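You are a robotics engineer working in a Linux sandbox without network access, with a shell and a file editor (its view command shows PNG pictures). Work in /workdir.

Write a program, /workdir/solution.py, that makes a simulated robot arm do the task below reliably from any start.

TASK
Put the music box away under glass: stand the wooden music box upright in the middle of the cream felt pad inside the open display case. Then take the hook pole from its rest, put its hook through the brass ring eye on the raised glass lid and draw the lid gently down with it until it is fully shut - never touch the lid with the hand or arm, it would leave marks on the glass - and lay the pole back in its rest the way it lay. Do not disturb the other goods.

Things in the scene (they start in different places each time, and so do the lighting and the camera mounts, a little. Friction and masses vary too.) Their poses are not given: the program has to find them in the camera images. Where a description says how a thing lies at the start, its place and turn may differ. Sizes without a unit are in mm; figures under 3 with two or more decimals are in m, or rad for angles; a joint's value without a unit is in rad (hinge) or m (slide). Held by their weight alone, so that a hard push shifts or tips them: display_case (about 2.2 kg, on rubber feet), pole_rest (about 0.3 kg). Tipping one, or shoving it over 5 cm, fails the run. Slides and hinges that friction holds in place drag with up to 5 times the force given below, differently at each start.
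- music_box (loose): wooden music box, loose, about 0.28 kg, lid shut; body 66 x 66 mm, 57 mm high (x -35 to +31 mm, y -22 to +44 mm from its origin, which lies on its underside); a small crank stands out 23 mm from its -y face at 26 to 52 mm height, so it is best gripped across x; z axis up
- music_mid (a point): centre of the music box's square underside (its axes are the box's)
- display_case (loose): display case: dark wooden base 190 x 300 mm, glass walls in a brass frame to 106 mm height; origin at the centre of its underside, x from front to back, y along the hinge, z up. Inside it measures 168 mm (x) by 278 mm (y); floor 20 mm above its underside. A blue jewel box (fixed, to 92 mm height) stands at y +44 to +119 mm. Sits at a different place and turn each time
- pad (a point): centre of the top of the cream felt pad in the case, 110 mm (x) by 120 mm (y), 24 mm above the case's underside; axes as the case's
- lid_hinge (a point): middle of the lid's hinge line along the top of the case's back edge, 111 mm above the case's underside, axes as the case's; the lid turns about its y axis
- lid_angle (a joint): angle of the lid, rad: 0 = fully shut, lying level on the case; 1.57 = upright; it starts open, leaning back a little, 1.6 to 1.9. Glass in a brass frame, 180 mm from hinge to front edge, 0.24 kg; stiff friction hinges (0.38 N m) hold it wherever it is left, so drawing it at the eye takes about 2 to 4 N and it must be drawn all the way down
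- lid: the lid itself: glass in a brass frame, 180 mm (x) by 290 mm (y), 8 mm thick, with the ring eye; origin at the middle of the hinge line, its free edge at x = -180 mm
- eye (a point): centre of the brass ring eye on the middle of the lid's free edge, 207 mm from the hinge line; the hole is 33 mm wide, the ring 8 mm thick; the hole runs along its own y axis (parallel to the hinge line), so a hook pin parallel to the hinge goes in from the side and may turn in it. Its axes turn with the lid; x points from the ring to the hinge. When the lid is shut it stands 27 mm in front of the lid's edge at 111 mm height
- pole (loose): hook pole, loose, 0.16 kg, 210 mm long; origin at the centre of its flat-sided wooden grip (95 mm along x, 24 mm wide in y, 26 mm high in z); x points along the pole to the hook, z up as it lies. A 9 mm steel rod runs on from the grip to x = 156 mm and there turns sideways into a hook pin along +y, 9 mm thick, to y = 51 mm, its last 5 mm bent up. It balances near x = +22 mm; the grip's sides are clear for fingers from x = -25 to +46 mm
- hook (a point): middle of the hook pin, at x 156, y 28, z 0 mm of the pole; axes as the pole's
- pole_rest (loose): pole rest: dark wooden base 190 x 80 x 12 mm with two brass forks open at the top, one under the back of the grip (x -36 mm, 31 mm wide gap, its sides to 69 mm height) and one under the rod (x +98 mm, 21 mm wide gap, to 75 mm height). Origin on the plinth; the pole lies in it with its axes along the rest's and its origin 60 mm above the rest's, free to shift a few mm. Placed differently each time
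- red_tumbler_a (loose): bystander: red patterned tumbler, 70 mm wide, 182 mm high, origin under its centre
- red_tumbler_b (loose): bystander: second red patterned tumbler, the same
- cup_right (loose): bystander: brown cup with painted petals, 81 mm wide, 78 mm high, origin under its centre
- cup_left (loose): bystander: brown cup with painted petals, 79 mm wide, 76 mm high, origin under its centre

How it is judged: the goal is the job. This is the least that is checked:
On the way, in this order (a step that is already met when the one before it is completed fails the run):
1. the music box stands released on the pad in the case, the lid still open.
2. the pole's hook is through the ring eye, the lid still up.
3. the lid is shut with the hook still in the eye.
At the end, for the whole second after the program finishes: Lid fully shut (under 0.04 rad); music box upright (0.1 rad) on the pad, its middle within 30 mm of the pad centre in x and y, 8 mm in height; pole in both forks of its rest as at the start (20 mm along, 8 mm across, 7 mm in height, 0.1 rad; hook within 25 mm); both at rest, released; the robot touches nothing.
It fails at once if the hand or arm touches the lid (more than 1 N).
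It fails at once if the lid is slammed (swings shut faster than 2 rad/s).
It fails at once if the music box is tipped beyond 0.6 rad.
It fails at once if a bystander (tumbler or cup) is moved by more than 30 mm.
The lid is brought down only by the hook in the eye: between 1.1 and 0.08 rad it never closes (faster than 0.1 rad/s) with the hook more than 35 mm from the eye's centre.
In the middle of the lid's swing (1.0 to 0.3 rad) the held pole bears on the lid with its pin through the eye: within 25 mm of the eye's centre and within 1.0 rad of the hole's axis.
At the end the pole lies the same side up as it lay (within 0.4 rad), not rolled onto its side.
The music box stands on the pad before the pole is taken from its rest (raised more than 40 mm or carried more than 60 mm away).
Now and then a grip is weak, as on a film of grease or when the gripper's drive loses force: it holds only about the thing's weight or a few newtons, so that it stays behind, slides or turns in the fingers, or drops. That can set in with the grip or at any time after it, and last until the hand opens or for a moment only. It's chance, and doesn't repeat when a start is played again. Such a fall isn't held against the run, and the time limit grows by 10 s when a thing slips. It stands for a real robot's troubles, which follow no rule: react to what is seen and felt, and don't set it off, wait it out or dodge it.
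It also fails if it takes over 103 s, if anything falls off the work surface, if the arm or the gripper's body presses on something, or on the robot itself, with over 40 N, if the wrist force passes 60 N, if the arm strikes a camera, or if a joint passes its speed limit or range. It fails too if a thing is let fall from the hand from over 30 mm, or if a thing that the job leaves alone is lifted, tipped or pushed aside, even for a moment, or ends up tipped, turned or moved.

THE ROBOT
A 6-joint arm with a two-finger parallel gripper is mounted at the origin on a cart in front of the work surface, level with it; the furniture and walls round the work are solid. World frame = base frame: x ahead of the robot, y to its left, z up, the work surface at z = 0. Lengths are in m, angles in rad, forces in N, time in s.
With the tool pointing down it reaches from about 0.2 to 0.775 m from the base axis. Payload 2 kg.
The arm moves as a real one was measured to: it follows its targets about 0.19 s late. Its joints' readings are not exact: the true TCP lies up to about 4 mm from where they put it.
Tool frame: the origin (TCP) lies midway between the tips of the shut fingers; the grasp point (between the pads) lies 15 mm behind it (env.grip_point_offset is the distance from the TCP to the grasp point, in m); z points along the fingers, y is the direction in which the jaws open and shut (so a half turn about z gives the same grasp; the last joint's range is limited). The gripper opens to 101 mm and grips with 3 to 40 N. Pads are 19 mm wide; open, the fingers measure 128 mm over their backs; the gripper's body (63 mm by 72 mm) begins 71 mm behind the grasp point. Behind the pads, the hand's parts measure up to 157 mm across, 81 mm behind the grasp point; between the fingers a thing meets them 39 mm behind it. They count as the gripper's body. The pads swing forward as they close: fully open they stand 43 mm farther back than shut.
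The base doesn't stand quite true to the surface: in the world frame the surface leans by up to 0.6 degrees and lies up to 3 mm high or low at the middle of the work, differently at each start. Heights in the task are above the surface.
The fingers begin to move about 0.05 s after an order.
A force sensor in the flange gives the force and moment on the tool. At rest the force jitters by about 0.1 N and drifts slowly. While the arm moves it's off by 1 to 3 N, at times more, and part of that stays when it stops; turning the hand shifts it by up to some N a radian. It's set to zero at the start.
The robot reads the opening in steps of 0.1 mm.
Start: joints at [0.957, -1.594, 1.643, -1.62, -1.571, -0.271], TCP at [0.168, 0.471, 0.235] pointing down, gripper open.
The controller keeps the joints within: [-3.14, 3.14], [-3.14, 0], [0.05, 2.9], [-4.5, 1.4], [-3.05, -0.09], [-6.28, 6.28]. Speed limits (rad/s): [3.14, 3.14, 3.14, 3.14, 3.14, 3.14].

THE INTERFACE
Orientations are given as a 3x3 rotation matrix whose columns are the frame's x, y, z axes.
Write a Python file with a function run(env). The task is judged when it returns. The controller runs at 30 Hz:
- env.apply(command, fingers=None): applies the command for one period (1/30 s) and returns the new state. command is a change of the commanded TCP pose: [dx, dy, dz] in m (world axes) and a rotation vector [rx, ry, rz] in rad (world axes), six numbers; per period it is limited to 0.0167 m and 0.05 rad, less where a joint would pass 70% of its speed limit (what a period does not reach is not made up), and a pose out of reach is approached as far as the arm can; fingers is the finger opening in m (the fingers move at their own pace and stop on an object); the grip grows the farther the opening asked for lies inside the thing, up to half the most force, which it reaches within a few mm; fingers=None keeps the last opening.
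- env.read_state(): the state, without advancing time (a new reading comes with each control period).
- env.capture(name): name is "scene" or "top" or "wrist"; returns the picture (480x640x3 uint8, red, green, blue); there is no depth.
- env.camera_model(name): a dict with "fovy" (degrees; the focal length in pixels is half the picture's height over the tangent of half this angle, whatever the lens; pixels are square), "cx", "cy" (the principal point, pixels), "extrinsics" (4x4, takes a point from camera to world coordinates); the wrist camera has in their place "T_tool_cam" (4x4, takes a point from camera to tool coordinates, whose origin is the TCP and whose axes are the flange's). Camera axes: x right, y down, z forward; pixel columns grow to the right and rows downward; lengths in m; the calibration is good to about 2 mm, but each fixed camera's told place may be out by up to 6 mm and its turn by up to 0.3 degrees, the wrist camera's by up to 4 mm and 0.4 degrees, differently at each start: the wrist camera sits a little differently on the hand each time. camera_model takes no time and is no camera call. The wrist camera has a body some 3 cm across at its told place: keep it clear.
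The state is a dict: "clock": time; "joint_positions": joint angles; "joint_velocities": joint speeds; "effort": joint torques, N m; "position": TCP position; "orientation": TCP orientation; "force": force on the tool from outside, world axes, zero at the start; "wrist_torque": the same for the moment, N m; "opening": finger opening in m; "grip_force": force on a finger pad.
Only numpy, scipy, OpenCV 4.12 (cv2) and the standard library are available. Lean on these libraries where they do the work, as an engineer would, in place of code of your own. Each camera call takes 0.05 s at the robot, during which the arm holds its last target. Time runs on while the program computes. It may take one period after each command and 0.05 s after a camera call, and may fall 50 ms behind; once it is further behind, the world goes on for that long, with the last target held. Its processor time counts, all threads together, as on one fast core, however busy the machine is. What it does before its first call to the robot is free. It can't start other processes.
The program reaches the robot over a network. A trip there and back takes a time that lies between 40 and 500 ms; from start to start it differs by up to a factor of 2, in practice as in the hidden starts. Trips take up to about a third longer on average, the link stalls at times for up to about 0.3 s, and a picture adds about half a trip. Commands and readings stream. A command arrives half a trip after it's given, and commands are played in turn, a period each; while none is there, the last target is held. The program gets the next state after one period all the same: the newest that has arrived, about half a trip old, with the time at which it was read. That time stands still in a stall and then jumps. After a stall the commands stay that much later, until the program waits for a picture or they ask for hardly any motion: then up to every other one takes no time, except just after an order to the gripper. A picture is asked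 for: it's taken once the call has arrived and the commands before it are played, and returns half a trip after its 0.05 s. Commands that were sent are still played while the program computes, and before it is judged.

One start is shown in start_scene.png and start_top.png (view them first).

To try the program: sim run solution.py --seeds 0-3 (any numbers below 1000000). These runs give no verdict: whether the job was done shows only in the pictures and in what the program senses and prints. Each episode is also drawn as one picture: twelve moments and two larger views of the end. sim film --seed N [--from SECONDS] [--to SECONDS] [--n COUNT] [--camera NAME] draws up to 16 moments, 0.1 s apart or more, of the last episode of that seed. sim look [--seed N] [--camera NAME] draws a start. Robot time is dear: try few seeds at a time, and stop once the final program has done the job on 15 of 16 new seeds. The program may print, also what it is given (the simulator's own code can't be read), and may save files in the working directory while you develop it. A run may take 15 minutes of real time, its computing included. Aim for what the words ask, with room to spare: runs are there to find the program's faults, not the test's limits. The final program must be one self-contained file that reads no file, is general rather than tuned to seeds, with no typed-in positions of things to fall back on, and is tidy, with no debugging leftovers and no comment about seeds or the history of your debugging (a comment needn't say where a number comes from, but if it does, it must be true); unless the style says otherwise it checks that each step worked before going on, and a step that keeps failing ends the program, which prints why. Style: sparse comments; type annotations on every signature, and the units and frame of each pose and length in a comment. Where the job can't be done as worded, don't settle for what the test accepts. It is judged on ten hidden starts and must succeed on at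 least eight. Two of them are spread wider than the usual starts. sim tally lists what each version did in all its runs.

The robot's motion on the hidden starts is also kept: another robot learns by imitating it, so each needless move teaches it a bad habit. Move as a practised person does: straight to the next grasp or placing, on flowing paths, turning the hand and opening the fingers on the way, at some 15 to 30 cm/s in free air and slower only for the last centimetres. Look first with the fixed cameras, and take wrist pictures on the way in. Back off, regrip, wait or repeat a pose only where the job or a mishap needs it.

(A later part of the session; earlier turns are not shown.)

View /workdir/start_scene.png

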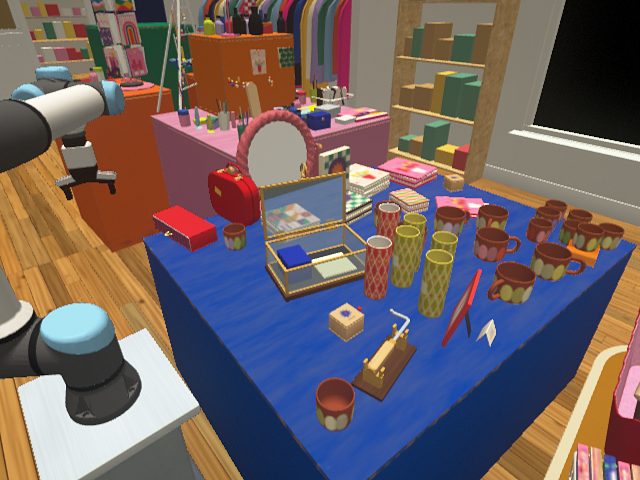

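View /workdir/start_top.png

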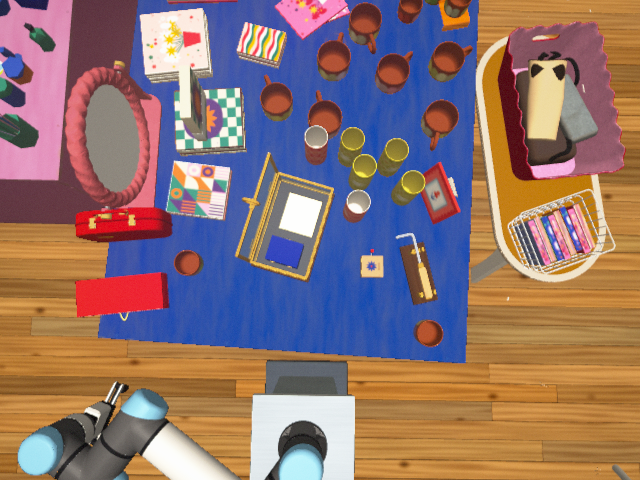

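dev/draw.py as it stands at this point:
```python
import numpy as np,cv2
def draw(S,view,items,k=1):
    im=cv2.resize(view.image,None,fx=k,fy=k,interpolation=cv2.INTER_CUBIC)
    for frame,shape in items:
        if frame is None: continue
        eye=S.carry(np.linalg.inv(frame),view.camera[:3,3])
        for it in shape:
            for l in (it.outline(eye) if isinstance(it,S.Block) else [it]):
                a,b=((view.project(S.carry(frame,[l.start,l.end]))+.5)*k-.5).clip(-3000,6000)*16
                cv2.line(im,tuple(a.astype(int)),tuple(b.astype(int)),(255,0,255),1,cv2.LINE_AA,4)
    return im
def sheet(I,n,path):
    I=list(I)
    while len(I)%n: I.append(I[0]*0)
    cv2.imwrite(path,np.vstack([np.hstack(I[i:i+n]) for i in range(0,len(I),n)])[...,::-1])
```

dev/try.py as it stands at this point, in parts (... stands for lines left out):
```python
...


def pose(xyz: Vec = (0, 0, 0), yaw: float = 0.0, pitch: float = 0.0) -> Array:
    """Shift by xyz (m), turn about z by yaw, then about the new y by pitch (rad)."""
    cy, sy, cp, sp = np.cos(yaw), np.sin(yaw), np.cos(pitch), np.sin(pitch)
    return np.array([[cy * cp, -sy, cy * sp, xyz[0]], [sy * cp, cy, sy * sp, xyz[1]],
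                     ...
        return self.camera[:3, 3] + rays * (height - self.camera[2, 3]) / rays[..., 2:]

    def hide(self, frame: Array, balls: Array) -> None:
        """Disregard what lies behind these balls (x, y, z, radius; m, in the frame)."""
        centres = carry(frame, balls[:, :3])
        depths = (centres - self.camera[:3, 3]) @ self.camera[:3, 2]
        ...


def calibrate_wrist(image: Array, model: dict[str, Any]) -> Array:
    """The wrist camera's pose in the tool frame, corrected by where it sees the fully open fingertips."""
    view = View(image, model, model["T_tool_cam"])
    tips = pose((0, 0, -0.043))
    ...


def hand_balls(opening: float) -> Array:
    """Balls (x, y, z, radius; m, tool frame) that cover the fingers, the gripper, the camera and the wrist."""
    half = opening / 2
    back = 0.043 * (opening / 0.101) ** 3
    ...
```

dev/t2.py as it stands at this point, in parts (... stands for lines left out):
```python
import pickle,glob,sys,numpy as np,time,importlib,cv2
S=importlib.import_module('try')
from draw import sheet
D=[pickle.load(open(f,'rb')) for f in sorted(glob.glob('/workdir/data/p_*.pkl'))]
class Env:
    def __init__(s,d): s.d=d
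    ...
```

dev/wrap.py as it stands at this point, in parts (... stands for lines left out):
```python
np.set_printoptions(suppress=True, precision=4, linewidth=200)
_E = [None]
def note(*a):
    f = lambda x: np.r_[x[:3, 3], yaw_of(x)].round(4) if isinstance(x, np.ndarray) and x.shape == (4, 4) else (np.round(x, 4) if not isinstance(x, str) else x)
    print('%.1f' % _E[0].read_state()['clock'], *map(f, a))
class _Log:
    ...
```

```bash
cd /workdir; cat > dev/src.py <<'E'
"""Stand the music box in the display case, shut the lid with the hook pole and lay the pole back.

Lengths are in m and angles in rad. A pose is a 4x4 matrix, in the world frame unless a comment says otherwise.
The pads bear little torque, so the lid's drag is always taken along the pole: the pole pulls the lid
forward from below, swings over about its pin, and brings the lid the rest of the way down from above.
"""
from __future__ import annotations

import itertools
from typing import Any, Callable, NamedTuple, Sequence

import cv2
import numpy as np
from scipy import ndimage
from scipy.optimize import least_squares
from scipy.spatial.transform import Rotation, Slerp

cv2.setNumThreads(1)
Array = np.ndarray
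Vec = Sequence[Any] | Array

HINGE = np.array([0.090, 0.0, 0.111])  # m, case frame
PAD = np.array([-0.010, -0.050, 0.024])  # m, case frame
EYE_RADIUS = 0.207  # m from the hinge line
PLAY = 0.012  # m from the eye's centre to the axis of a pin that bears on the ring
BOX_HALF, BOX_HEIGHT = 0.033, 0.057  # m; the box frame here has its origin in the middle of the underside
POLE_WIDTH, POLE_HEIGHT = 0.024, 0.060  # m; the height is above the rest's origin
BALANCE = np.array([0.022, 0.0, 0.0])  # m, pole frame
PIN = np.array([0.156, 0.024, 0.0])  # m, pole frame: where the ring rides
WORK_X, WORK_Y = (0.24, 0.86), (-0.54, 0.46)  # m, world: the area that is searched


class Failure(Exception):
    """The job cannot go on; the message says why."""


class Retry(Exception):
    """A step went wrong in a way that another try may mend."""


# ---------------------------------------------------------------- poses

def pose(xyz: Vec = (0, 0, 0), yaw: float = 0.0, pitch: float = 0.0) -> Array:
    """Shift by xyz (m), turn about z by yaw, then about the new y by pitch (rad)."""
    cy, sy, cp, sp = np.cos(yaw), np.sin(yaw), np.cos(pitch), np.sin(pitch)
    return np.array([[cy * cp, -sy, cy * sp, xyz[0]], [sy * cp, cy, sy * sp, xyz[1]],
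                     [-sp, 0, cp, xyz[2]], [0, 0, 0, 1.0]])


def nudge(change: Vec, pivot: Vec = (0, 0, 0)) -> Array:
    """A shift (m) and a rotation vector (rad) about the pivot (m), all in the frame that is moved."""
    out = np.eye(4)
    out[:3, :3] = cv2.Rodrigues(np.asarray(change[3:6], float))[0]
    out[:3, 3] = change[:3] + (np.eye(3) - out[:3, :3]) @ pivot
    return out


def inverse(frame: Array) -> Array:
    return np.linalg.inv(frame)


def carry(frame: Array, points: Vec) -> Array:
    return np.asarray(points) @ frame[:3, :3].T + frame[:3, 3]


def raised(frame: Array, height: float) -> Array:
    return pose((0, 0, height)) @ frame


def between(a: Array, b: Array, share: float) -> Array:
    out = pose(a[:3, 3] + share * (b[:3, 3] - a[:3, 3]))
    out[:3, :3] = Slerp([0, 1], Rotation.from_matrix([a[:3, :3], b[:3, :3]]))(share).as_matrix()
    return out


def turn_between(a: Array, b: Array) -> float:
    return float(Rotation.from_matrix(a[:3, :3].T @ b[:3, :3]).magnitude())


def lid_pose(case: Array, angle: float) -> Array:
    return case @ pose(HINGE, pitch=angle)


def hand_pose(xyz: Vec, yaw: float, lean: float, depth: float = 0.0) -> Array:
    """Tool pose pointing down and by `lean` towards the heading `yaw` (rad), the TCP `depth` beyond xyz (m)."""
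    return pose(xyz, yaw, -lean) @ np.diag([1.0, -1.0, -1.0, 1.0]) @ pose((0, 0, depth))


# ---------------------------------------------------------------- what things look like (m, each thing's frame)

class Line(NamedTuple):
    """A bar of some width or, with width 0, an edge whose channel is higher towards the point `inside`."""
    start: Vec
    end: Vec
    channel: str
    width: float = 0.0
    inside: Vec = (0, 0, 0)


class Block(NamedTuple):
    """A cuboid, seen by its outline."""
    low: Vec
    high: Vec
    channel: str = ""

    def corners(self) -> Array:
        return np.array(list(itertools.product(*zip(self.low, self.high))))

    def outline(self, eye: Array) -> list[Line]:
        """The edges between a face that is turned towards the point `eye` and one that is not."""
        corners, facing, lines = self.corners(), np.array([eye < self.low, eye > self.high]), []
        for a, b in itertools.combinations(corners, 2):
            faces = [facing[int(a[k] == self.high[k]), k] for k in range(3) if a[k] == b[k]]
            if len(faces) == 2 and faces[0] != faces[1]:
                lines.append(Line(a, b, self.channel, 0.0, corners.mean(0)))
        return lines


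Shape = list[Line | Block]
Probes = list[tuple[str, Vec]]  # colours, each with the points at which it should be seen


def bars(points: Vec, channel: str, width: float) -> Shape:
    return [Line(a, b, channel, width) for a, b in zip(points, points[1:])]


def grid(xs: Vec, ys: Vec, z: float) -> Array:
    return np.array(list(itertools.product(xs, ys, [z])))


RIM_SHAPE = bars([(0.087, 0.142, 0.105), (-0.087, 0.142, 0.105), (-0.087, -0.142, 0.105), (0.087, -0.142, 0.105)],
                 "yellow", 0.007)
CASE_SHAPE = RIM_SHAPE + [Block(PAD - (0.055, 0.060, 0.001), PAD + (0.055, 0.060, 0), "light")]
LID_SHAPE = bars([(-0.02, 0.141, 0), (-0.179, 0.141, 0), (-0.179, -0.141, 0), (-0.02, -0.141, 0)], "yellow", 0.009)
BOX_SHAPE: Shape = [Block((-BOX_HALF, -BOX_HALF, 0), (BOX_HALF, BOX_HALF, BOX_HEIGHT), "warm")]
REST_SHAPE: Shape = [Block((-0.064, -0.040, 0), (0.126, 0.040, 0.012), "warm")]
ROD_SHAPE: Shape = [Line((0.066, 0, 0), (0.148, 0, 0), "grey", 0.009)]
PIN_SHAPE: Shape = [Line((0.156, 0.008, 0), (0.156, 0.046, 0), "grey", 0.009),
                    Line((0.153, 0.056, 0.005), (0.159, 0.056, 0.007), "grey", inside=(0.156, 0, 0))]
FERRULE_SHAPE: Shape = [Line((0.060, -0.005, 0.009), (0.060, 0.005, 0.009), "yellow")]
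POLE_SHAPE = ROD_SHAPE + PIN_SHAPE + FERRULE_SHAPE + [Line((-0.025, 0, 0), (0.044, 0, 0), "light", 0.026)]
FINGERTIPS = np.array([0, 0, -0.044])  # m, tool frame, fingers fully open
FINGER_SHAPE: Shape = [
    Line(FINGERTIPS + (x0, side * y0, 0), FINGERTIPS + (x1, side * y1, 0), "dark", inside=(0, side * 0.058, -0.06))
    for side in (-1, 1) for x0, y0, x1, y1 in ((0.0088, 0.055, 0.0088, 0.062), (0.007, 0.0506, -0.007, 0.0506))]

CASE_PROBES: Probes = [
    ("white", [PAD]),
    ("gold", grid([-0.087], (-0.12, -0.06, 0, 0.06, 0.12), 0.105)),
    ("white", PAD + grid((-0.047, 0, 0.047), (-0.052, 0, 0.052), 0)),
    ("dull", PAD + grid((-0.04, 0, 0.04), (-0.068, 0.070), 0)),
    ("gold", grid((-0.06, -0.02, 0.02, 0.06), (-0.142, 0.142), 0.105)),
    ("blue", grid((-0.03, 0, 0.03), (0.06, 0.10), 0.092))]
BOX_PROBES: Probes = [
    ("gold", [(0, -0.026, BOX_HEIGHT)]),
    ("blue", grid((-0.006, 0.006), (-0.006, 0.006), BOX_HEIGHT)),
    ("gold", grid((-0.026, 0.026), (-0.026, -0.009, 0.009, 0.026), BOX_HEIGHT)),
    ("red", [(0, -0.051, 0.046)]),
    ("gold", grid((-0.012, 0.012), (-0.026, 0.026), BOX_HEIGHT)),
    ("plain", grid((-0.043, 0.043), (-0.025, 0, 0.025), BOX_HEIGHT)),
    ("plain", grid((-0.025, 0.025), (-0.043, 0.043), BOX_HEIGHT))]
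POLE_PROBES: Probes = [
    ("gold", [(0, 0, 0.01)]),
    ("white", grid((0.08, 0.115, 0.14), [0], 0)),
    ("gold", grid((-0.04, -0.02, 0.02, 0.04), [0], 0.01)),
    ("white", grid([0.156], (0.015, 0.028, 0.04), 0)),
    ("dull", grid((-0.01, 0.03, 0.07, 0.13), (-0.027, 0.027), 0))]


# ---------------------------------------------------------------- vision

class View:
    """A picture and the pose of the camera that took it."""

    def __init__(self, image: Array, model: dict[str, Any], camera: Array) -> None:
        self.camera = camera
        self.focal = image.shape[0] / 2 / np.tan(np.radians(model["fovy"]) / 2)
        self.centre = np.array([model["cx"], model["cy"]])
        self.hidden = np.zeros(image.shape[:2], np.uint8)
        r, g, b = cv2.split(image.astype(np.float32))
        light = np.minimum(r, g)
        self.channels = {"light": light, "yellow": light - b, "warm": r - b, "grey": np.minimum(light, b),
                         "dark": -np.maximum(np.maximum(r, g), b)}
        gold = (light > b + 30) & (light > 110)
        self.masks = {"blue": (b > r + 25) & (b > g + 15), "gold": gold, "plain": ~gold, "dull": light < 150,
                      "white": self.channels["grey"] > 130, "red": r > np.maximum(g, b) + 60}

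    def depth(self, points: Array) -> Array:
        return (points - self.camera[:3, 3]) @ self.camera[:3, 2]

    def project(self, points: Array) -> Array:
        local = (points - self.camera[:3, 3]) @ self.camera[:3, :3]
        return self.centre + self.focal * local[..., :2] / np.maximum(local[..., 2:], 1e-3)

    def hide(self, frame: Array, balls: Array) -> None:
        """Disregard what lies behind these balls (x, y, z, radius; m, in the frame)."""
        centres = carry(frame, balls[:, :3])
        for pixel, radius, depth in zip(self.project(centres), balls[:, 3], self.depth(centres)):
            if depth > 2 * radius:
                cv2.circle(self.hidden, pixel.astype(int), int(self.focal * radius / depth), 1, -1)

    def within(self, mask: Array, points: Array) -> Array:
        u, v = np.moveaxis(np.rint(self.project(points)).astype(int), -1, 0)
        seen = (u >= 3) & (u < mask.shape[1] - 3) & (v >= 3) & (v < mask.shape[0] - 3)
        return seen & mask[v * seen, u * seen]

    def sample(self, channel: str, pixels: Array) -> Array:
        at = pixels.astype(np.float32)
        return cv2.remap(self.channels[channel], at[..., 0], at[..., 1], cv2.INTER_LINEAR,
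                         borderMode=cv2.BORDER_REPLICATE)


class Matches(NamedTuple):
    points: Array  # m, the thing's frame
    normals: Array
    pixels: Array
    tried: int


def match_line(view: View, frame: Array, line: Line, reach: float) -> Matches:
    """Look for points of a line up to `reach` (m) to either side of where the frame puts it."""
    start, end, inside = view.project(carry(frame, [line.start, line.end, line.inside]))
    length = np.linalg.norm(end - start)
    points = np.linspace(line.start, line.end, int(np.clip(length / 5, 3, 16)) + 2)[1:-1]
    points = points[view.within(view.hidden == 0, carry(frame, points))]
    if length < 4 or not len(points):
        return Matches(np.zeros((0, 3)), np.zeros((0, 2)), np.zeros((0, 2)), 0)
    pixels, along = view.project(carry(frame, points)), (end - start) / length
    normal = np.array([-along[1], along[0]])
    normal *= 1 if normal @ (inside - start) >= 0 else -1
    scale = view.focal / max(view.depth(carry(frame, points)).mean(), 0.05)
    span, half = int(2 * max(reach * scale, 2)), round(line.width * scale)  # half pixels
    border = half + 6
    across = pixels[:, None] + np.arange(-span - border, span + border + 1)[:, None] / 2 * normal
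    profile = sum(view.sample(line.channel, across + k * along) for k in (-1, 0, 1)) / 3
    slope = 5 * ndimage.gaussian_filter1d(profile, 1.4, axis=1, order=1)
    rise, fall = slope[:, border - half:-border - half], -slope[:, border + half:half - border]
    score = np.sqrt(np.maximum(rise, 0) * np.maximum(fall, 0)) if line.width else rise
    best = np.argmax(score * (1 - 0.3 * np.linspace(-1, 1, 2 * span + 1) ** 2), axis=1)
    inner = np.clip(best, 1, 2 * span - 1)
    left, peak, right = (score[np.arange(len(best)), inner + k] for k in (-1, 0, 1))
    shift = inner - span + np.clip((left - right) / (2 * np.minimum(left - 2 * peak + right, -1e-6)), -1, 1)
    good = (peak > 14) & (best == inner)
    return Matches(points[good], np.tile(normal, (good.sum(), 1)), (pixels + shift[:, None] / 2 * normal)[good],
                   len(points))


def match(view: View, frame: Array, shape: Shape, reach: float) -> Matches:
    eye = carry(inverse(frame), view.camera[:3, 3])
    lines = [line for item in shape for line in (item.outline(eye) if isinstance(item, Block) else [item])]
    *columns, tried = zip(*(match_line(view, frame, line, reach) for line in lines))
    return Matches(*map(np.concatenate, columns), sum(tried))


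def fit(view: View, shapes: list[Shape], place: Callable[[Array], list[Array]], spread: Vec,
        reaches: Vec) -> tuple[Array, list[float]]:
    """Fit the parameters (0 give or take `spread`) from which `place` makes each shape's pose.

    Also returns the share of each shape that the picture confirms.
    """
    units = np.zeros(len(spread))

    def misses(guess: Array) -> list[Array]:
        return [np.sum((view.project(carry(frame, m.points)) - m.pixels) * m.normals, axis=1)
                for frame, m in zip(place(guess * spread), matches)]

    for reach in reaches:
        matches = [match(view, frame, shape, reach) for frame, shape in zip(place(units * spread), shapes)]
        units = least_squares(lambda u: np.concatenate(misses(u) + [u]), units, loss="soft_l1", f_scale=0.7,
                              max_nfev=10, xtol=1e-3, ftol=1e-3).x
    return units * spread, [np.sum(np.abs(e) < 1.5) / max(m.tried, 3) for e, m in zip(misses(units), matches)]


def fit_standing(view: View, shape: Shape, guess: Array, reaches: Vec, lift: float = 0.0) -> tuple[Array, float]:
    """Refine the pose of a level thing whose height may be out by `lift` (m)."""
    change, (share,) = fit(view, [shape], lambda p: [guess @ pose(p[:3], p[3])], (0.02, 0.02, lift, 0.2), reaches)
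    return guess @ pose(change[:3], change[3]), share


def fit_case(view: View, shape: Shape, case: Array, angle: float, doubt: float,
             lift: float) -> tuple[Array, float, list[float]]:
    """Refine the case's pose, out by `doubt` sideways and `lift` in height (m), and the lid's angle."""
    def place(p: Array) -> list[Array]:
        moved = case @ pose(p[:3], p[3])
        return [moved, lid_pose(moved, angle + p[4])]

    change, shares = fit(view, [shape, LID_SHAPE], place, (doubt, doubt, lift, 4 * doubt, 0.1), (0.012, 0.006, 0.003))
    return place(change)[0], angle + change[4], shares


def search(view: View, probes: Probes, level: float) -> list[Array]:
    """Level poses at this height (m), best first, at which the probes fall on their colours.

    The first probe is a single point and picks the places to try. Places and turns are complex numbers.
    """
    (colour, (anchor,)), *others = probes
    spots = grid(np.arange(*WORK_X, 0.005), np.arange(*WORK_Y, 0.005), level + anchor[2])
    spots = spots[view.within(view.masks[colour], spots)] @ (1, 1j, 0)
    turns = np.exp(1j * np.radians(np.arange(0, 360, 5)))
    spots, turns = np.repeat(spots, len(turns)), np.tile(turns, len(spots))
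    spots, scores = spots - turns * complex(*anchor[:2]), np.zeros(len(spots))
    for colour, points in others:
        points = np.asarray(points)
        flat = spots[:, None] + turns[:, None] * (points @ (1, 1j, 0))
        world = np.stack([flat.real, flat.imag, np.broadcast_to(points[:, 2] + level, flat.shape)], -1)
        scores += np.log(0.1 + 0.9 * view.within(view.masks[colour], world).mean(1))
        keep = np.argsort(-scores)[:max(len(scores) // 6, 3000)]
        spots, turns, scores = spots[keep], turns[keep], scores[keep]
    found: list[Array] = []
    while len(found) < 4 and len(scores) and scores[0] > -0.7 * len(others):
        found.append(pose((spots[0].real, spots[0].imag, level), float(np.angle(turns[0]))))
        keep = (np.abs(spots - spots[0]) > 0.02) | (np.abs(turns - turns[0]) > 0.5)
        spots, turns, scores = spots[keep], turns[keep], scores[keep]
    return found


def find(view: View, probes: Probes, shape: Shape, levels: Vec) -> Array | None:
    """The pose of a thing that lies level at one of these heights (m)."""
    for level in levels:
        for guess in search(view, probes, level):
            frame, share = fit_standing(view, shape, guess, (0.008, 0.005))
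            if share > 0.7:
                return frame
    return None


def find_lid_angle(view: View, case: Array, low: float, high: float) -> float:
    """The angle between these bounds (rad) at which the most brass lies under the lid's frame."""
    angles = np.arange(low, high, 0.015)
    points = np.concatenate([np.linspace(line.start, line.end, 20) for line in LID_SHAPE])
    pixels = np.array([view.project(carry(lid_pose(case, angle), points)) for angle in angles])
    return float(angles[np.argmax(np.clip(view.sample("yellow", pixels), 0, 70).mean(1))])


def fit_held_pole(view: View, guess: Array) -> tuple[Array, list[float]]:
    """Refine the pose of the pole between the pads; also the confirmed shares of rod, pin and ferrule."""
    change, shares = fit(view, [ROD_SHAPE, PIN_SHAPE, FERRULE_SHAPE], lambda p: [guess @ nudge(p, BALANCE)] * 3,
                         (0.004, 0.0007, 0.002, 0.005, 0.05, 0.005), (0.012, 0.006, 0.003))
    return guess @ nudge(change, BALANCE), shares


def search_held_pole(view: View, gripped: Array) -> list[Array]:
    """Likely poses of a pole that has slid and turned between the pads from the pose `gripped`."""
    slides = np.array([pose((x, 0, z) - BALANCE) for x in np.arange(-0.04, 0.06, 0.003) for z in (-0.012, -0.006, 0, 0.006)])
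    turns = np.array([gripped @ pose(BALANCE, pitch=pitch) for pitch in np.arange(-0.3, 1.2, 0.02)])
    frames = (turns[:, None] @ slides).reshape(-1, 4, 4)

    def contrast(channel: str, points: Vec, aside: Vec) -> Array:
        on, off = (view.sample(channel, view.project(p @ frames[:, :3, :3].transpose(0, 2, 1) + frames[:, None, :3, 3]))
                   for p in (np.asarray(points), np.add(points, aside)))
        return np.clip(on - off, -20, 60).mean(1)

    pin, rod = grid([0.156], (0.01, 0.018, 0.034, 0.042), 0), grid((0.07, 0.1, 0.12, 0.14), [0], 0)
    scores = (contrast("grey", pin, (0.007, 0, 0.005)) + contrast("grey", pin, (-0.007, 0, -0.005))
              + contrast("grey", rod, (0, 0.007, 0)) + contrast("grey", rod, (0, -0.007, 0))
              + contrast("grey", [(0.156, 0.052, 0.005)], (0, 0.008, 0.001))
              + 2 * contrast("yellow", [(0.057, 0, 0.009)], (0.006, 0, 0)))
    return list(frames[np.argsort(-scores)[:3]])


def calibrate_wrist(image: Array, model: dict[str, Any]) -> Array:
    """The wrist camera's pose in the tool frame, corrected by where it sees the fully open fingertips."""
    told = model["T_tool_cam"]
    change, (share,) = fit(View(image, model, told), [FINGER_SHAPE], lambda p: [nudge(p, FINGERTIPS)],
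                           (0.003, 0.003, 0.003, 0.002, 0.002, 0.005), (0.006, 0.003, 0.001))
    note('calib', change, share)
    return inverse(nudge(change, FINGERTIPS)) @ told if share > 0.7 else told


# ---------------------------------------------------------------- obstacles (m, each thing's frame)

CASE_SOLIDS = [Block((-0.095, -0.150, 0), (0.095, 0.150, 0.020)), Block((-0.06, 0.044, 0), (0.06, 0.119, 0.092)),
               Block((-0.092, -0.147, 0), (-0.084, 0.147, 0.108)), Block((0.084, -0.147, 0), (0.092, 0.147, 0.108)),
               Block((-0.092, -0.147, 0), (0.092, -0.139, 0.108)), Block((-0.092, 0.139, 0), (0.092, 0.147, 0.108))]
LID_SOLIDS = [Block((-0.183, -0.145, -0.005), (0, 0.145, 0.005)), Block((-0.233, -0.005, -0.026), (-0.18, 0.005, 0.026))]
BOX_SOLIDS = [Block((-0.036, -0.057, 0), (0.036, 0.034, BOX_HEIGHT))]
REST_SOLIDS = [Block((-0.064, -0.040, 0), (0.126, 0.040, 0.012)), Block((-0.052, -0.026, 0), (0.108, 0.026, 0.076))]
POLE_SOLIDS = [Block((-0.052, -0.013, -0.013), (0.16, 0.013, 0.013)), Block((0.15, 0, -0.005), (0.162, 0.06, 0.01))]
Solids = list[tuple[Array, Block]]

# Balls (x, y, z, radius) that cover a carried thing.
BOX_BALLS = np.array([(x, y, 0.02, 0.026) for x in (-0.016, 0.016) for y in (-0.036, 0.016)])
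POLE_BALLS = np.array([(x, 0, 0, 0.016) for x in (-0.04, -0.01, 0.02, 0.05)]
                      + [(x, 0, 0, 0.007) for x in np.linspace(0.072, 0.156, 7)]
                      + [(0.156, y, 0, 0.007) for y in (0.013, 0.026, 0.039, 0.052)])


def hand_balls(opening: float) -> Array:
    """Balls (x, y, z, radius; m, tool frame) that cover the fingers, the gripper, the camera and the wrist."""
    half, back = opening / 2, 0.043 * (opening / 0.101) ** 3
    sides = [(half + 0.005, -0.010 - back, 0.011), (half + 0.009, -0.032 - back, 0.014),
             (half + 0.014, -0.052 - back, 0.017), (0.025 + half / 2, -0.098, 0.02)]
    return np.array([(0, side * y, z, radius) for y, z, radius in sides for side in (-1, 1)]
                    + [(0, 0, z, 0.042) for z in (-0.12, -0.16, -0.2)] + [(0, 0, -0.265, 0.055), (0, 0, -0.333, 0.065)]
                    + [(0.083, -0.02, -0.174, 0.026), (0.05, -0.01, -0.19, 0.026)])


class Goods:
    """The other goods: the space over the table through which neither fixed camera sees the blue cloth."""
    CELL = 0.01  # m

    def __init__(self, top: View, scene: View, known: Solids) -> None:
        self.origin = np.array([0.15, -0.65, 0.005])  # m, world: the first cell; the cells reach above the tumblers
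        cells = self.origin + self.CELL * np.moveaxis(np.indices((85, 125, 19)), 0, -1)
        free = top.masks["blue"].astype(np.uint8)
        _, labels, stats, _ = cv2.connectedComponentsWithStats(free)
        cloth = (labels == 1 + np.argmax(stats[1:, cv2.CC_STAT_AREA])).astype(np.uint8)
        table = cv2.fillConvexPoly(cloth, cv2.convexHull(cv2.findNonZero(cloth)), 1)
        for frame, block in known:
            hull = cv2.convexHull(np.rint(top.project(carry(frame, block.corners()))).astype(np.int32))
            cv2.polylines(cv2.fillConvexPoly(free, hull, 1), [hull], True, 1, 4)
        filled = (top.within(ndimage.binary_erosion(table, iterations=3), cells[:, :, :1])
                  & top.within(ndimage.binary_opening(free == 0, iterations=2), cells)
                  & ~scene.within(ndimage.binary_erosion(scene.masks["blue"], iterations=3), cells))
        filled[:, :, :3] = filled[:, :, 3:4]
        standing = np.pad(np.logical_and.accumulate(filled, axis=2), ((0, 0), (0, 0), (0, 10)))
        self.field = ndimage.distance_transform_edt(~standing, self.CELL) - self.CELL / 2

    def distance(self, points: Array) -> Array:
        index = np.moveaxis((points - self.origin) / self.CELL, -1, 0)
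        return ndimage.map_coordinates(self.field, index, order=1, mode="nearest")


def reach_left(path: Array) -> Array:
    """For each tool pose, how far (m) the arm is from being too stretched, too folded or too near its base."""
    wrist = path[:, :3, 3] - 0.333 * path[:, :3, 2]
    radius = np.hypot(wrist[:, 0], wrist[:, 1])
    heading = np.arctan2(wrist[:, 1], wrist[:, 0]) - np.arcsin(np.minimum(0.134 / radius, 1))
    side = np.stack([-np.sin(heading), np.cos(heading), 0 * heading], -1)
    link = np.cross(path[:, :3, 2], side)
    link *= 0.1 / np.linalg.norm(link, axis=1, keepdims=True)
    span = np.linalg.norm(wrist - link - 0.134 * side - (0, 0, 0.163), axis=1)
    return np.min([0.817 - span, span - 0.16, radius - 0.2], axis=0)


# ---------------------------------------------------------------- motion

Leg = tuple[Array, float]  # tool pose to pass, speed (m/s) on the way there
PERIOD = 1 / 30  # s
FAST, NEAR, DRAW, SLOW, CREEP = 0.28, 0.16, 0.085, 0.05, 0.004  # m/s
TURN_RATE = 1.1  # rad/s
FIRM = 12.0  # N on a pad


def glide(start: Array, legs: Sequence[Leg]) -> Array:
    """One tool pose per period along the legs, with the corners and the changes of speed rounded off."""
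    window = np.hanning(15)[1:-1]
    poses = np.array([start] + [leg[0] for leg in legs])
    turns = Rotation.from_matrix(poses[:, :3, :3])
    spans = np.maximum(np.linalg.norm(np.diff(poses[:, :3, 3], axis=0), axis=1) / [leg[1] for leg in legs],
                       (turns[1:] * turns[:-1].inv()).magnitude() / TURN_RATE)
    knots = np.concatenate([[0], np.cumsum(spans + 1e-6)])
    times = np.clip(np.arange(2 - len(window), knots[-1] / PERIOD + len(window)) * PERIOD, 0, knots[-1])
    rough = np.zeros((len(times), 4, 4))
    rough[:, :3, :3] = Slerp(knots, turns)(times).as_matrix()
    rough[:, :, 3] = np.transpose([np.interp(times, knots, poses[:, k, 3]) for k in range(4)])
    path = np.lib.stride_tricks.sliding_window_view(rough, len(window), axis=0) @ (window / window.sum())
    path[:, :3, :3] = Rotation.from_matrix(path[:, :3, :3]).as_matrix()
    return path


class Arm:
    """Streams paths to the robot, keeps the commanded tool pose and watches the grip."""

    def __init__(self, env: Any) -> None:
        self.env, self.state = env, env.read_state()
        self.target = self.measured()
        self.model = env.camera_model("wrist")
        self.mount = calibrate_wrist(env.capture("wrist"), self.model)  # tool frame
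        self.width = 0.0  # m: the opening at which the held thing was gripped
        self.firm = False
        self.upward_forces: list[float] = []  # N, one per period

    def measured(self) -> Array:
        out = pose(self.state["position"])
        out[:3, :3] = self.state["orientation"]
        return out

    def holding(self) -> bool:
        return self.width > 0 and self.state["opening"] > self.width - 0.004

    def slipping(self) -> bool:
        return self.width > 0 and (not self.holding() or self.firm and self.state["grip_force"] < FIRM)

    def step(self, goal: Array, fingers: float | None = None) -> None:
        turn = Rotation.from_matrix(goal[:3, :3] @ self.target[:3, :3].T).as_rotvec()
        self.state = self.env.apply(np.concatenate([goal[:3, 3] - self.target[:3, 3], turn]), fingers)
        self.target = goal
        self.upward_forces.append(self.state["force"][2])

    def wait(self, periods: int, fingers: float | None = None) -> None:
        for _ in range(periods):
            self.step(self.target, fingers)

    def move(self, legs: Sequence[Leg], fingers: float | None = None, delay: int = 0) -> None:
        """Follow the legs, with the fingers set (m) after `delay` periods; brake if the grip gives way."""
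        path = glide(self.target, legs)
        for k, goal in enumerate(path):
            self.step(goal, fingers if k >= min(delay, len(path) - 1) else None)
            if self.slipping():
                for ahead in (0.8, 1.4, 1.8, 2.0):
                    self.step(between(goal, path[min(k + 2, len(path) - 1)], ahead / 2))
                raise Retry("the grip gave way")

    def creep_down(self, distance: float) -> bool:
        """Go on down by up to `distance` (m); tells whether a hard stop was felt."""
        drag = np.median(self.upward_forces[-40:-10])
        for _ in range(int(distance / CREEP / PERIOD)):
            if min(self.upward_forces[-2:]) > drag + 4:
                return True
            self.step(raised(self.target, -CREEP * PERIOD))
            if self.slipping():
                raise Retry("the grip gave way")
        return False

    def grip(self, width: float, opening: float) -> None:
        """Close on a thing about this wide (m); if that fails, open again to `opening` (m)."""
        touching = 0
        for _ in range(60):
            self.step(self.target, width - 0.014)
            touching += self.state["opening"] < width + 0.002
            if self.state["grip_force"] > FIRM or touching > 10:
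                break
        if self.state["grip_force"] < FIRM or abs(self.state["opening"] - width) > 0.007:
            self.release(opening)
            raise Retry("the grip did not take")
        self.width, self.firm = min(self.state["opening"], width), True

    def release(self, opening: float) -> None:
        self.width = 0.0
        self.wait(8, opening)

    def fixed_view(self, name: str) -> View:
        model = self.env.camera_model(name)
        return View(self.env.capture(name), model, model["extrinsics"])

    def wrist_view(self) -> View:
        self.wait(5)
        image = self.env.capture("wrist")
        self.state = self.env.read_state()
        view = View(image, self.model, self.measured() @ self.mount)
        view.hide(self.measured(), hand_balls(self.state["opening"]))
        view.hidden[385:] = 1  # the gripper's body
        return view


# ---------------------------------------------------------------- the job

BOX_OPENING, POLE_OPENING = 0.088, 0.046  # m
BOX_LEAN = 0.35  # rad: keeps the wrist and its camera off the raised lid
POLE_LEAN = 0.70  # rad: keeps the hook in the wrist camera's view
POLE_DEPTH = 0.016  # m from the pads' middle to the TCP
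POLE_GRASP = hand_pose(BALANCE, 0, POLE_LEAN, POLE_DEPTH)  # pole frame
PRESS_LEAD = 0.72  # rad by which the pole stands steeper than the lid when it starts to press
ASIDE = hand_pose((0.22, -0.22, 0.27), 1.0, 0)  # leaves the top camera a free view of the table
MARGIN = 0.03  # m that paths keep from things where they can
TRIES = 5


class Job:
    """The steps of the task. Each can be started again from wherever a mishap has left it."""

    def __init__(self, env: Any) -> None:
        self.arm = Arm(env)
        top, scene = self.arm.fixed_view("top"), self.arm.fixed_view("scene")
        case = find(top, CASE_PROBES, CASE_SHAPE, [0])
        box = find(top, BOX_PROBES, BOX_SHAPE, [0])
        pole = find(top, POLE_PROBES, POLE_SHAPE, [POLE_HEIGHT])
        if case is None or box is None or pole is None:
            raise Failure("the top camera does not show the case, the music box and the pole")
        self.case, self.angle, _ = fit_case(top, CASE_SHAPE, case, find_lid_angle(top, case, 1.45, 2.05), 0.01, 0)
        self.rest, _ = fit_standing(top, REST_SHAPE, raised(pole, -POLE_HEIGHT), (0.01, 0.005))
        self.box, self.pole = box, pole
        self.goods = Goods(top, scene, self.solids())
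        self.top_error: Array | None = None  # shift from where the top camera puts things to where the hand finds them
        self.held = np.eye(4)  # tool frame: the pose of the thing in the hand
        self.hooked = False

    def run(self) -> None:
        for step in (self.stow_box, self.shut_lid, self.return_pole):
            for _ in range(TRIES):
                try:
                    step()
                    break
                except Retry as trouble:
                    print(f"{self.arm.state['clock']:.1f} s, {step.__name__}: {trouble}")
            else:
                raise Failure(f"{step.__name__} failed {TRIES} times")

    # ------------------------------------------------------------ getting about

    def solids(self, *without: str) -> Solids:
        things = {"case": (self.case, CASE_SOLIDS), "lid": (lid_pose(self.case, self.angle), LID_SOLIDS),
                  "box": (self.box, BOX_SOLIDS), "rest": (self.rest, REST_SOLIDS), "pole": (self.pole, POLE_SOLIDS)}
        return [(frame, block) for name, (frame, blocks) in things.items() if name not in without for block in blocks]

    def laden(self, opening: float, balls: Array) -> Array:
        """Balls (m, tool frame) that cover the hand and the thing in it."""
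        return np.vstack([hand_balls(opening), np.c_[carry(self.held, balls[:, :3]), balls[:, 3]]])

    def clearance(self, path: Vec, balls: Array, *without: str) -> Array:
        """For each tool pose, the least room (m) left to the balls and to the arm's reach."""
        path = np.asarray(path)
        centres = balls[:, :3] @ path[:, :3, :3].transpose(0, 2, 1) + path[:, None, :3, 3]
        gaps = self.goods.distance(centres)
        for frame, block in self.solids(*without):
            local = (centres - frame[:3, 3]) @ frame[:3, :3]
            beyond = np.maximum(block.low - local, local - block.high)
            gaps = np.minimum(gaps, np.linalg.norm(np.maximum(beyond, 0), axis=-1) + np.minimum(beyond.max(-1), 0))
        return np.minimum((gaps - balls[:, 3]).min(1), reach_left(path))

    def route(self, start: Array, goal: Array, balls: Array, *without: str) -> list[Leg]:
        """The quickest of a family of arched and bowed paths that keeps clear of everything."""
        best: tuple[float, list[Leg]] = (np.inf, [])
        for rise, bow, inset in itertools.product((0, 0.04, 0.08, 0.13, 0.19), (0, -0.06, -0.12, 0.07), (0.15, 0)):
            first, middle, last = (between(start, goal, share) for share in (inset, 0.5, 1 - inset))
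            for via in (first, last):
                via[2, 3] = max(via[2, 3], min(start[2, 3], goal[2, 3]) + rise)
            middle[2, 3] = (first[2, 3] + last[2, 3]) / 2
            middle[:2, 3] *= 1 + bow / np.linalg.norm(middle[:2, 3])
            legs = [(via, FAST) for via in (first, middle, last, goal)]
            path = glide(start, legs)
            cost = len(path) * PERIOD
            if cost < best[0]:
                gaps = self.clearance(path[::2], balls, *without)
                cost += 1000 * np.sum(np.maximum(MARGIN - gaps, 0) ** 2) + 100 * max(0.012 - gaps.min(), 0)
                if cost < best[0]:
                    best = (cost, legs)
                    info = (rise, bow, inset, gaps.min(), cost)  # DEV
        note('route', info)
        return best[1]

    def travel(self, goal: Array, balls: Array, *without: str, lift: float = 0.0, fingers: float | None = None) -> None:
        """Go to the goal, first straight up by `lift` (m); the fingers are set (m) once that is done."""
        if np.allclose(goal, self.arm.target, atol=1e-3):
            return
        start = raised(self.arm.target, lift)
        self.arm.move([(start, NEAR)] + self.route(start, goal, balls, *without), fingers, int(lift / NEAR / PERIOD * 1.6))

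    def headroom(self) -> float:
        """How far (m) the empty hand must rise before it is free to travel."""
        return float(np.clip(0.14 - self.arm.target[2, 3], 0, 0.10))

    def look_for(self, name: str, probes: Probes, shape: Shape, levels: Vec) -> Array:
        """Move out of the way and find a fallen thing with the top camera."""
        self.travel(ASIDE, hand_balls(self.arm.state["opening"]), name, lift=self.headroom())
        frame = find(self.arm.fixed_view("top"), probes, shape, levels)
        if frame is None:
            raise Failure(f"the {name} has fallen and does not lie upright in plain view")
        return frame if self.top_error is None else self.top_error @ frame

    # ------------------------------------------------------------ the music box

    def stow_box(self) -> None:
        if self.arm.width:
            self.mend_box_grip()
        if not self.arm.width and not self.on_pad(self.case, self.box):
            self.pick_box()
        if self.arm.width:
            self.place_box()
        self.travel(self.pole_hover(), hand_balls(BOX_OPENING), "box", lift=self.headroom(), fingers=POLE_OPENING)
        top, back = self.arm.fixed_view("top"), inverse(self.top_error)
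        case, _ = fit_standing(top, RIM_SHAPE, back @ self.case, (0.012, 0.005))
        box, share = fit_standing(top, BOX_SHAPE, back @ self.box, (0.012, 0.005))
        note('on pad', inverse(case @ pose(PAD)) @ box, share)
        if share < 0.6 or not self.on_pad(case, box):
            self.find_box()
            raise Retry("the music box was not seen in the middle of the pad")

    @staticmethod
    def on_pad(case: Array, box: Array) -> bool:
        return bool(np.all(np.abs(carry(inverse(case), box[:3, 3]) - PAD) < 0.015))

    def find_box(self) -> None:
        self.box = self.look_for("box", BOX_PROBES, BOX_SHAPE, [0.012])
        in_case = np.all(np.abs(carry(inverse(self.case), self.box[:3, 3])[:2]) < (0.09, 0.145))
        self.box[2, 3] = self.case[2, 3] + (PAD[2] if in_case else 0)

    def box_grasp(self) -> Array:
        """Tool pose in the box's frame: of the two ways across it, the roomier and nearer to the case's heading."""
        def cost(grasp: Array) -> float:
            path = [raised(self.box @ grasp, height) for height in (0, 0.03, 0.06, 0.1)]
            room = self.clearance(path, hand_balls(BOX_OPENING), "box").min()
            note('boxroom', room)
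            return turn_between(path[0], self.case @ hand_pose(PAD, 0, BOX_LEAN)) + 200 * max(0.02 - room, 0)

        return min((hand_pose((0, 0, 0.042), yaw, BOX_LEAN, 0.028) for yaw in (np.pi / 2, -np.pi / 2)), key=cost)

    def pick_box(self) -> None:
        grasp = self.box_grasp()
        self.travel(raised(self.box @ grasp, 0.10), hand_balls(0.1), lift=self.headroom(), fingers=BOX_OPENING)
        seen, share = fit_standing(self.arm.wrist_view(), BOX_SHAPE, self.box, (0.02, 0.008, 0.003), 0.004)
        note('box', seen, self.box, share)
        if share < 0.55:
            self.find_box()
            raise Retry("the music box was not under the hand")
        if self.top_error is None:
            self.top_error = shift = pose((*(seen - self.box)[:2, 3], 0))
            self.case, self.rest, self.pole = shift @ self.case, shift @ self.rest, shift @ self.pole
            self.goods.origin += shift[:3, 3]
        self.box, self.held, at = seen, inverse(grasp), seen @ grasp
        self.arm.move([(raised(at, 0.06), 0.2), (raised(at, 0.015), 0.2), (at, 0.08)])
        self.arm.grip(2 * BOX_HALF, BOX_OPENING)

    def see_held_box(self, view: View) -> None:
        """Measure how far the box has slid between the pads; it hangs below them and so stays level."""
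        tool = self.arm.measured()
        box = tool @ self.held
        change, (share,) = fit(view, [BOX_SHAPE], lambda p: [box @ pose(p)], (0.001, 0.005, 0.01), (0.01, 0.005, 0.002))
        note('heldbox', change, share)
        if share > 0.5 and np.linalg.norm(change) > 0.003:
            self.held = self.held @ pose(change)

    def mend_box_grip(self) -> None:
        """After a slip: let go of a box that is still near where it stood, else keep it or look for it."""
        view = self.arm.wrist_view()
        self.arm.firm = self.arm.state["grip_force"] > FIRM
        if self.arm.holding():
            self.see_held_box(view)
        offset = (self.arm.target @ self.held - self.box)[:3, 3]
        near = np.linalg.norm(offset[:2]) < 0.02
        if self.arm.holding() and not near:
            return
        if self.arm.holding() and offset[2] > 0.003:
            self.arm.move([(raised(self.arm.target, 0.003 - offset[2]), 0.08)])
        self.arm.release(BOX_OPENING)
        if not near:
            self.find_box()

    def place_box(self) -> None:
        quarter = np.sign(self.held[1, 0]) * np.pi / 2  # so that the hand leans away from the lid
        spot = pose(PAD, -quarter)  # case frame
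        height = (self.arm.target @ self.held - self.box)[2, 3]
        self.travel(raised(self.case @ spot @ inverse(self.held), 0.12), self.laden(2 * BOX_HALF, BOX_BALLS), "box",
                    lift=max(0.04 - height, 0))
        view = self.arm.wrist_view()
        self.see_held_box(view)
        view.hide(self.arm.measured() @ self.held, np.array([(0, 0, BOX_HEIGHT, 0.042)]))
        case, _, shares = fit_case(view, RIM_SHAPE, self.case, self.angle, 0.01, 0.003)
        note('case', case, self.case, shares)
        if shares[0] > 0.5:
            self.case = case
        self.box = self.case @ spot
        down = self.box @ inverse(self.held)
        self.arm.move([(raised(down, 0.09), NEAR), (raised(down, 0.016), NEAR), (raised(down, 0.0025), SLOW)])
        self.arm.wait(3)
        self.arm.release(BOX_OPENING)

    # ------------------------------------------------------------ the pole

    def in_rest(self) -> bool:
        laid = raised(self.rest, POLE_HEIGHT)
        offset = carry(inverse(laid), self.pole[:3, 3])
        return bool(np.all(np.abs(offset) < (0.016, 0.006, 0.005)) and turn_between(laid, self.pole) < 0.08)

    def pole_grasp(self) -> Array:
        """Tool pose in the pole's frame: on the table it is gripped higher, and more upright if room is short."""
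        if self.pole[2, 3] > 0.04:
            return POLE_GRASP
        for lean in (POLE_LEAN, 0.45, 0.2, -0.1):
            grasp = hand_pose(BALANCE + (0, 0, 0.009), 0, lean, POLE_DEPTH)
            path = [raised(self.pole @ grasp, height) for height in (0, 0.03, 0.07)]
            if self.clearance(path, hand_balls(POLE_OPENING), "pole").min() > 0.004:
                return grasp
        raise Failure("the pole has fallen where the hand cannot get at it")

    def pole_hover(self) -> Array:
        return raised(self.pole @ self.pole_grasp(), 0.05) @ pose((0, 0, -0.04))

    def see_pole(self) -> bool:
        """From above it, measure the lying pole, and the rest if it lies there."""
        self.travel(self.pole_hover(), hand_balls(POLE_OPENING), lift=min(self.headroom(), 0.03), fingers=POLE_OPENING)
        view, rest = self.arm.wrist_view(), self.rest
        if self.in_rest():
            def place(p: Array) -> list[Array]:
                moved = rest @ pose(p[:3], p[3])
                return [moved, moved @ pose((p[4], p[5], POLE_HEIGHT), p[6])]

            change, shares = fit(view, [REST_SHAPE, POLE_SHAPE], place, (0.02, 0.02, 0.004, 0.1, 0.005, 0.003, 0.03),
                                 (0.014, 0.006, 0.003))
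            note('rest', change, shares)
            if min(shares) > 0.55:
                self.rest, self.pole = place(change)
                return True
        pole = self.pole
        change, (share,) = fit(view, [POLE_SHAPE], lambda p: [pole @ nudge(p, BALANCE)],
                               (0.02, 0.02, 0.004, 0.03, 0.03, 0.15), (0.025, 0.012, 0.006, 0.003))
        note('loose pole', change, share)
        if share > 0.6:
            self.pole = pole @ nudge(change, BALANCE)
        return share > 0.6

    def find_pole(self) -> None:
        pole = self.look_for("pole", POLE_PROBES, POLE_SHAPE, [0.035])
        on_rest = np.all(np.abs(carry(inverse(self.rest), pole[:3, 3])[:2]) < (0.05, 0.02))
        pole[2, 3] = self.rest[2, 3] + (POLE_HEIGHT if on_rest else 0.013)
        self.pole = pole

    def take_pole(self) -> None:
        if not self.see_pole():
            self.find_pole()
            raise Retry("the pole was not under the hand")
        self.held = inverse(self.pole_grasp())
        at = self.pole @ inverse(self.held)
        self.arm.move([(raised(at, 0.02) @ pose((0, 0, -0.01)), NEAR), (at, 0.07)])
        self.arm.grip(POLE_WIDTH, POLE_OPENING)

    def see_held_pole(self, view: View) -> bool:
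        tool = self.arm.measured()
        expected = tool @ self.held
        pole, (rod, pin, ferrule) = fit_held_pole(view, expected)
        note('held', carry(inverse(expected), pole[:3, 3]), turn_between(pole, expected), (rod, pin, ferrule))
        unmoved = np.linalg.norm(carry(pole, PIN) - carry(expected, PIN)) < 0.005
        if min(rod, ferrule) < 0.35 or pin < 0.4 and not unmoved:
            fits = [fit_held_pole(view, guess) for guess in search_held_pole(view, tool @ inverse(POLE_GRASP))]
            pole, shares = max(fits, key=lambda result: sum(result[1]))
            note('searched', carry(inverse(expected), pole[:3, 3]), turn_between(pole, expected), shares)
            if min(shares) < 0.35:
                return False
        self.held = inverse(tool) @ pole
        return True

    def pads_on_pole(self) -> tuple[Array, float]:
        """Where the pads' middle is on the pole (m, pole frame) and how far the hand leans (rad)."""
        tool = inverse(self.held)
        return carry(tool, (0, 0, -POLE_DEPTH)), float(np.arctan2(tool[0, 2], -tool[2, 2]))

    def well_held(self) -> bool:
        point, lean = self.pads_on_pole()
        return self.arm.firm and bool(np.all(np.abs(point - BALANCE) < (0.016, 0.005, 0.011))) and abs(lean - POLE_LEAN) < 0.15

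    def mend_pole_grip(self) -> None:
        """After a mishap: measure the pole in the hand, or let go and look for it if it has gone."""
        view = self.arm.wrist_view()
        near = np.linalg.norm((self.arm.target @ self.held - self.pole)[:2, 3]) < 0.03
        seen = self.arm.holding() and self.see_held_pole(view)
        self.arm.firm = seen and self.arm.state["grip_force"] > FIRM
        if not self.arm.holding() or near and not seen:
            self.arm.release(POLE_OPENING)
            self.hooked = False
            if not near:
                self.find_pole()

    def lay_pole(self) -> None:
        """Carry the pole to its rest and lay it in the forks, which level it if it hangs far down."""
        def lay_pose() -> Array:
            point, lean = self.pads_on_pole()
            return self.pole @ hand_pose(point, 0, min(lean, 0.95), POLE_DEPTH)

        if self.hooked:
            start = self.unhook_legs()
        else:
            start = [(raised(self.arm.target, 0.04 if self.arm.target[2, 3] < 0.04 else 0), NEAR)]
        self.pole = raised(self.rest, POLE_HEIGHT)
        if np.linalg.norm((lay_pose() - self.arm.target)[:2, 3]) > 0.01:
            hover = raised(lay_pose(), 0.045 + 0.08 * max(self.pads_on_pole()[1] - 0.95, 0))
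            legs = start + self.route(start[-1][0], hover, self.laden(POLE_WIDTH, POLE_BALLS), "pole", "box")
            self.hooked = False
            self.arm.move(legs)
            view = self.arm.wrist_view()
            self.see_held_pole(view)
        height = (self.arm.target - lay_pose())[2, 3]
        self.arm.move([(raised(lay_pose(), min(height, 0.025)), 0.1), (raised(lay_pose(), 0.0015), SLOW)])
        self.arm.wait(3)
        self.arm.release(POLE_OPENING)

    def return_pole(self) -> None:
        if self.arm.slipping() or self.arm.width and not self.hooked:
            self.mend_pole_grip()
        if not self.arm.width and not (self.see_pole() and self.in_rest()):
            self.take_pole()
        if self.arm.width:
            self.lay_pole()
            if not (self.see_pole() and self.in_rest()):
                raise Retry("the pole does not lie well in its forks")

    # ------------------------------------------------------------ the lid

    def hook_pose(self, angle: float, slope: float, offset: Vec = (0, 0, 0)) -> Array:
        """Tool pose that puts the pin `offset` (m, case axes) from the eye, the grip `slope` (rad) above the pin."""
        eye = HINGE + EYE_RADIUS * np.array([-np.cos(angle), 0, np.sin(angle)])
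        return self.case @ pose(eye + offset, 0, slope) @ pose(-PIN) @ inverse(self.held)

    def bearing_pose(self, angle: float, slope: float, towards: float) -> Array:
        """The same with the pin against the ring, on the side that lies `towards` (rad) above the case's front."""
        return self.hook_pose(angle, slope, PLAY * np.array([-np.cos(towards), 0, np.sin(towards)]))

    def plan_swing(self) -> tuple[float, Callable[[float], float]]:
        """The lid angle at which pulling turns into pressing, and the pole's slope for each angle before that.

        Pulling from as low as the goods allow keeps the load along the pole and holds the case down.
        """
        def slope(angle: float) -> float:
            lowest = np.arcsin((floor - HINGE[2] - EYE_RADIUS * np.sin(angle)) / 0.208)
            return max(np.interp(angle, (1.5, 1.95), (-0.42, -0.26)), lowest)

        for switch in np.arange(0.85, 0.4, -0.06):
            if reach_left(self.hook_pose(switch, switch + PRESS_LEAD)[None])[0] > 0.022:
                break
        for floor in np.arange(0.15, 0.3, 0.015):  # m: the least height of the pole's tail
            path = [self.bearing_pose(a, slope(a), slope(a)) for a in np.linspace(max(self.angle, switch), switch, 12)]
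            if self.clearance(path, self.laden(POLE_WIDTH, POLE_BALLS), "lid", "pole", "box").min() > 0.02:
                break
        note('swing', switch, floor)
        return float(switch), slope

    def see_lid(self, doubt: float) -> Array:
        """Measure the held pole, the lid and, to within `doubt` (m), the case; returns the pin's place.

        That place is in m from the eye's centre, in the lid's axes.
        """
        view = self.arm.wrist_view()
        if not self.see_held_pole(view):
            raise Retry("the pole is not to be seen in the hand")
        pole = self.arm.measured() @ self.held
        view.hide(pole, POLE_BALLS)
        case, angle, shares = fit_case(view, RIM_SHAPE, self.case, self.angle, doubt, min(doubt, 0.003))
        if shares[1] < 0.4:
            guess = find_lid_angle(view, self.case, 0, 2.0)
            case, angle, shares = fit_case(view, RIM_SHAPE, self.case, guess, doubt, min(doubt, 0.003))
        note('lid', self.angle, angle, case, self.case, shares, carry(inverse(lid_pose(case, angle)) @ pole, PIN) + (EYE_RADIUS, 0, 0))
        if shares[1] < 0.4:
            raise Retry("the lid is not to be seen")
        self.case, self.angle = case, angle
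        return carry(inverse(lid_pose(case, angle)) @ pole, PIN) + (EYE_RADIUS, 0, 0)

    def check_hooked(self, doubt: float) -> None:
        pin = self.see_lid(doubt)
        self.hooked = bool(np.hypot(pin[0], pin[2]) < 0.02 and abs(pin[1]) < 0.02)
        if not self.hooked:
            raise Retry("the hook is not in the eye")

    def present_slope(self) -> float:
        axis = (inverse(self.case) @ self.arm.target @ self.held)[:3, 0]
        return float(np.arctan2(-axis[2], axis[0]))

    def hook_in(self, slope: float, doubt: float) -> None:
        outward = 0.015 * np.array([-np.cos(self.angle), 0, np.sin(self.angle)])
        height = (self.arm.target @ self.held - self.pole)[2, 3]
        self.travel(self.hook_pose(self.angle, slope, outward + (0, -0.065, 0)), self.laden(POLE_WIDTH, POLE_BALLS),
                    "pole", "box", lift=max(0.045 - height, 0))
        self.see_lid(doubt)
        if not self.well_held():
            raise Retry("the pole has shifted in the hand")
        dip = -0.002 * np.array([np.sin(slope), 0, np.cos(slope)])  # room for the pin's upturned tip
        self.hooked = True
        self.arm.move([(self.hook_pose(self.angle, slope, dip + (0, y, 0)), DRAW) for y in (-0.048, 0)])
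        self.check_hooked(doubt / 3)

    def unhook_legs(self) -> list[Leg]:
        slope = self.present_slope()
        dip = -0.002 * np.array([np.sin(slope), 0, np.cos(slope)])
        away = 0.04 * np.array([-np.cos(self.angle), 0, np.sin(self.angle)]) if self.angle > 0.5 else np.array([0, 0, 0.04])
        return [(self.hook_pose(self.angle, slope, offset), speed) for offset, speed in
                ((dip, SLOW), (dip + (0, -0.05, 0), DRAW), (away + (0, -0.055, 0), NEAR))]

    def shut_lid(self) -> None:
        if self.arm.width:
            self.mend_pole_grip()
        if self.arm.width and self.hooked:
            self.see_lid(0.002)
        while not (self.arm.width and self.well_held()):
            if self.arm.width:
                self.lay_pole()
            self.take_pole()
        switch, pull_slope = self.plan_swing()
        steep = switch + PRESS_LEAD
        pulling = self.angle > switch + 0.06
        if not self.hooked:
            self.hook_in(pull_slope(self.angle) if pulling else steep, 0.006 if pulling else 0.001)
        if pulling:
            angles = np.linspace(self.angle, switch, 15)
            legs = [(self.bearing_pose(a, pull_slope(a), pull_slope(a)), DRAW) for a in angles]
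            self.angle = switch
            self.arm.move(legs)
            self.check_hooked(0.003)
            if self.angle > switch + 0.1 or not self.well_held():
                raise Retry("the lid did not follow the hook")
        self.press_lid(steep)

    def press_lid(self, steep: float) -> None:
        """Swing the pole over to the slope `steep` (rad), its pin sliding round the ring, and bring the lid down."""
        slope, angle = self.present_slope(), self.angle
        towards = slope if slope < angle else slope - np.pi
        legs = [(self.bearing_pose(angle - 0.015 * k, slope + k * (steep - slope), towards + k * (steep - np.pi - towards)), 0.2)
                for k in np.linspace(0, 1, 16)]
        legs += [(self.bearing_pose(a, steep, steep - np.pi), DRAW) for a in np.linspace(angle - 0.02, 0.05, 12) if a < angle]
        self.angle = 0.0
        self.arm.move(legs + [(self.bearing_pose(0.01, steep, steep - np.pi), 0.03)])
        stopped = self.arm.creep_down(0.010)
        note('creep', stopped, carry(inverse(self.case) @ self.arm.measured() @ self.held, PIN))
        self.arm.move([(self.hook_pose(0, steep), SLOW)])
        self.check_hooked(0.0005)
        if not stopped or self.angle > 0.06:
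            raise Retry("the lid did not come down on the case")
        self.angle = 0.0


def run(env: Any) -> None:
    try:
        Job(env).run()
        print("done: the music box is on the pad, the lid is shut and the pole lies in its rest")
    except Failure as reason:
        print(f"stopped: {reason}")
E
cat > dev/build.sh <<'E'
cd /workdir
cat dev/src.py dev/wrap.py > dev/try.py
grep -v -e '^ *note(' -e '# DEV' dev/src.py > solution.py
E
sh dev/build.sh; cat > dev/t2.py <<'E'
import pickle,glob,sys,numpy as np,time,importlib,cv2
S=importlib.import_module('try')
from draw import sheet
D=[pickle.load(open(f,'rb')) for f in sorted(glob.glob('/workdir/data/p_*.pkl'))]
class Env:
    def __init__(s,d): s.d=d
    def read_state(s): return s.d['s']
    def capture(s,n): return s.d[n]
    def camera_model(s,n): return s.d[n+'_m']
S.note=lambda *a:0
pl=lambda T:np.r_[T[:2,3],np.arctan2(T[1,0],T[0,0])].round(3)
for d in D:
    e=Env(d);S._E[0]=e;t=time.time();j=S.Job(e);t1=time.time()
    g=j.box_grasp();j.route(j.arm.target,S.raised(j.box@g,.1),S.hand_balls(.1));print(pl(j.case),round(j.angle,2),pl(j.box),pl(j.rest),j.in_rest(),'time %.2f %.2f'%(t1-t,time.time()-t1),(np.sign(S.inverse(g)[1,0]),np.arctan2(g[1,0],g[0,0])))
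E
sed -i 's/x\[:3, 3\], yaw_of(x)\]/x[:3, 3], np.arctan2(x[1,0],x[0,0])]/; s/(np.round(x, 4) if/(np.round(np.array(x,float), 4) if/' dev/wrap.py; sh dev/build.sh; python3 dev/t2.py
```

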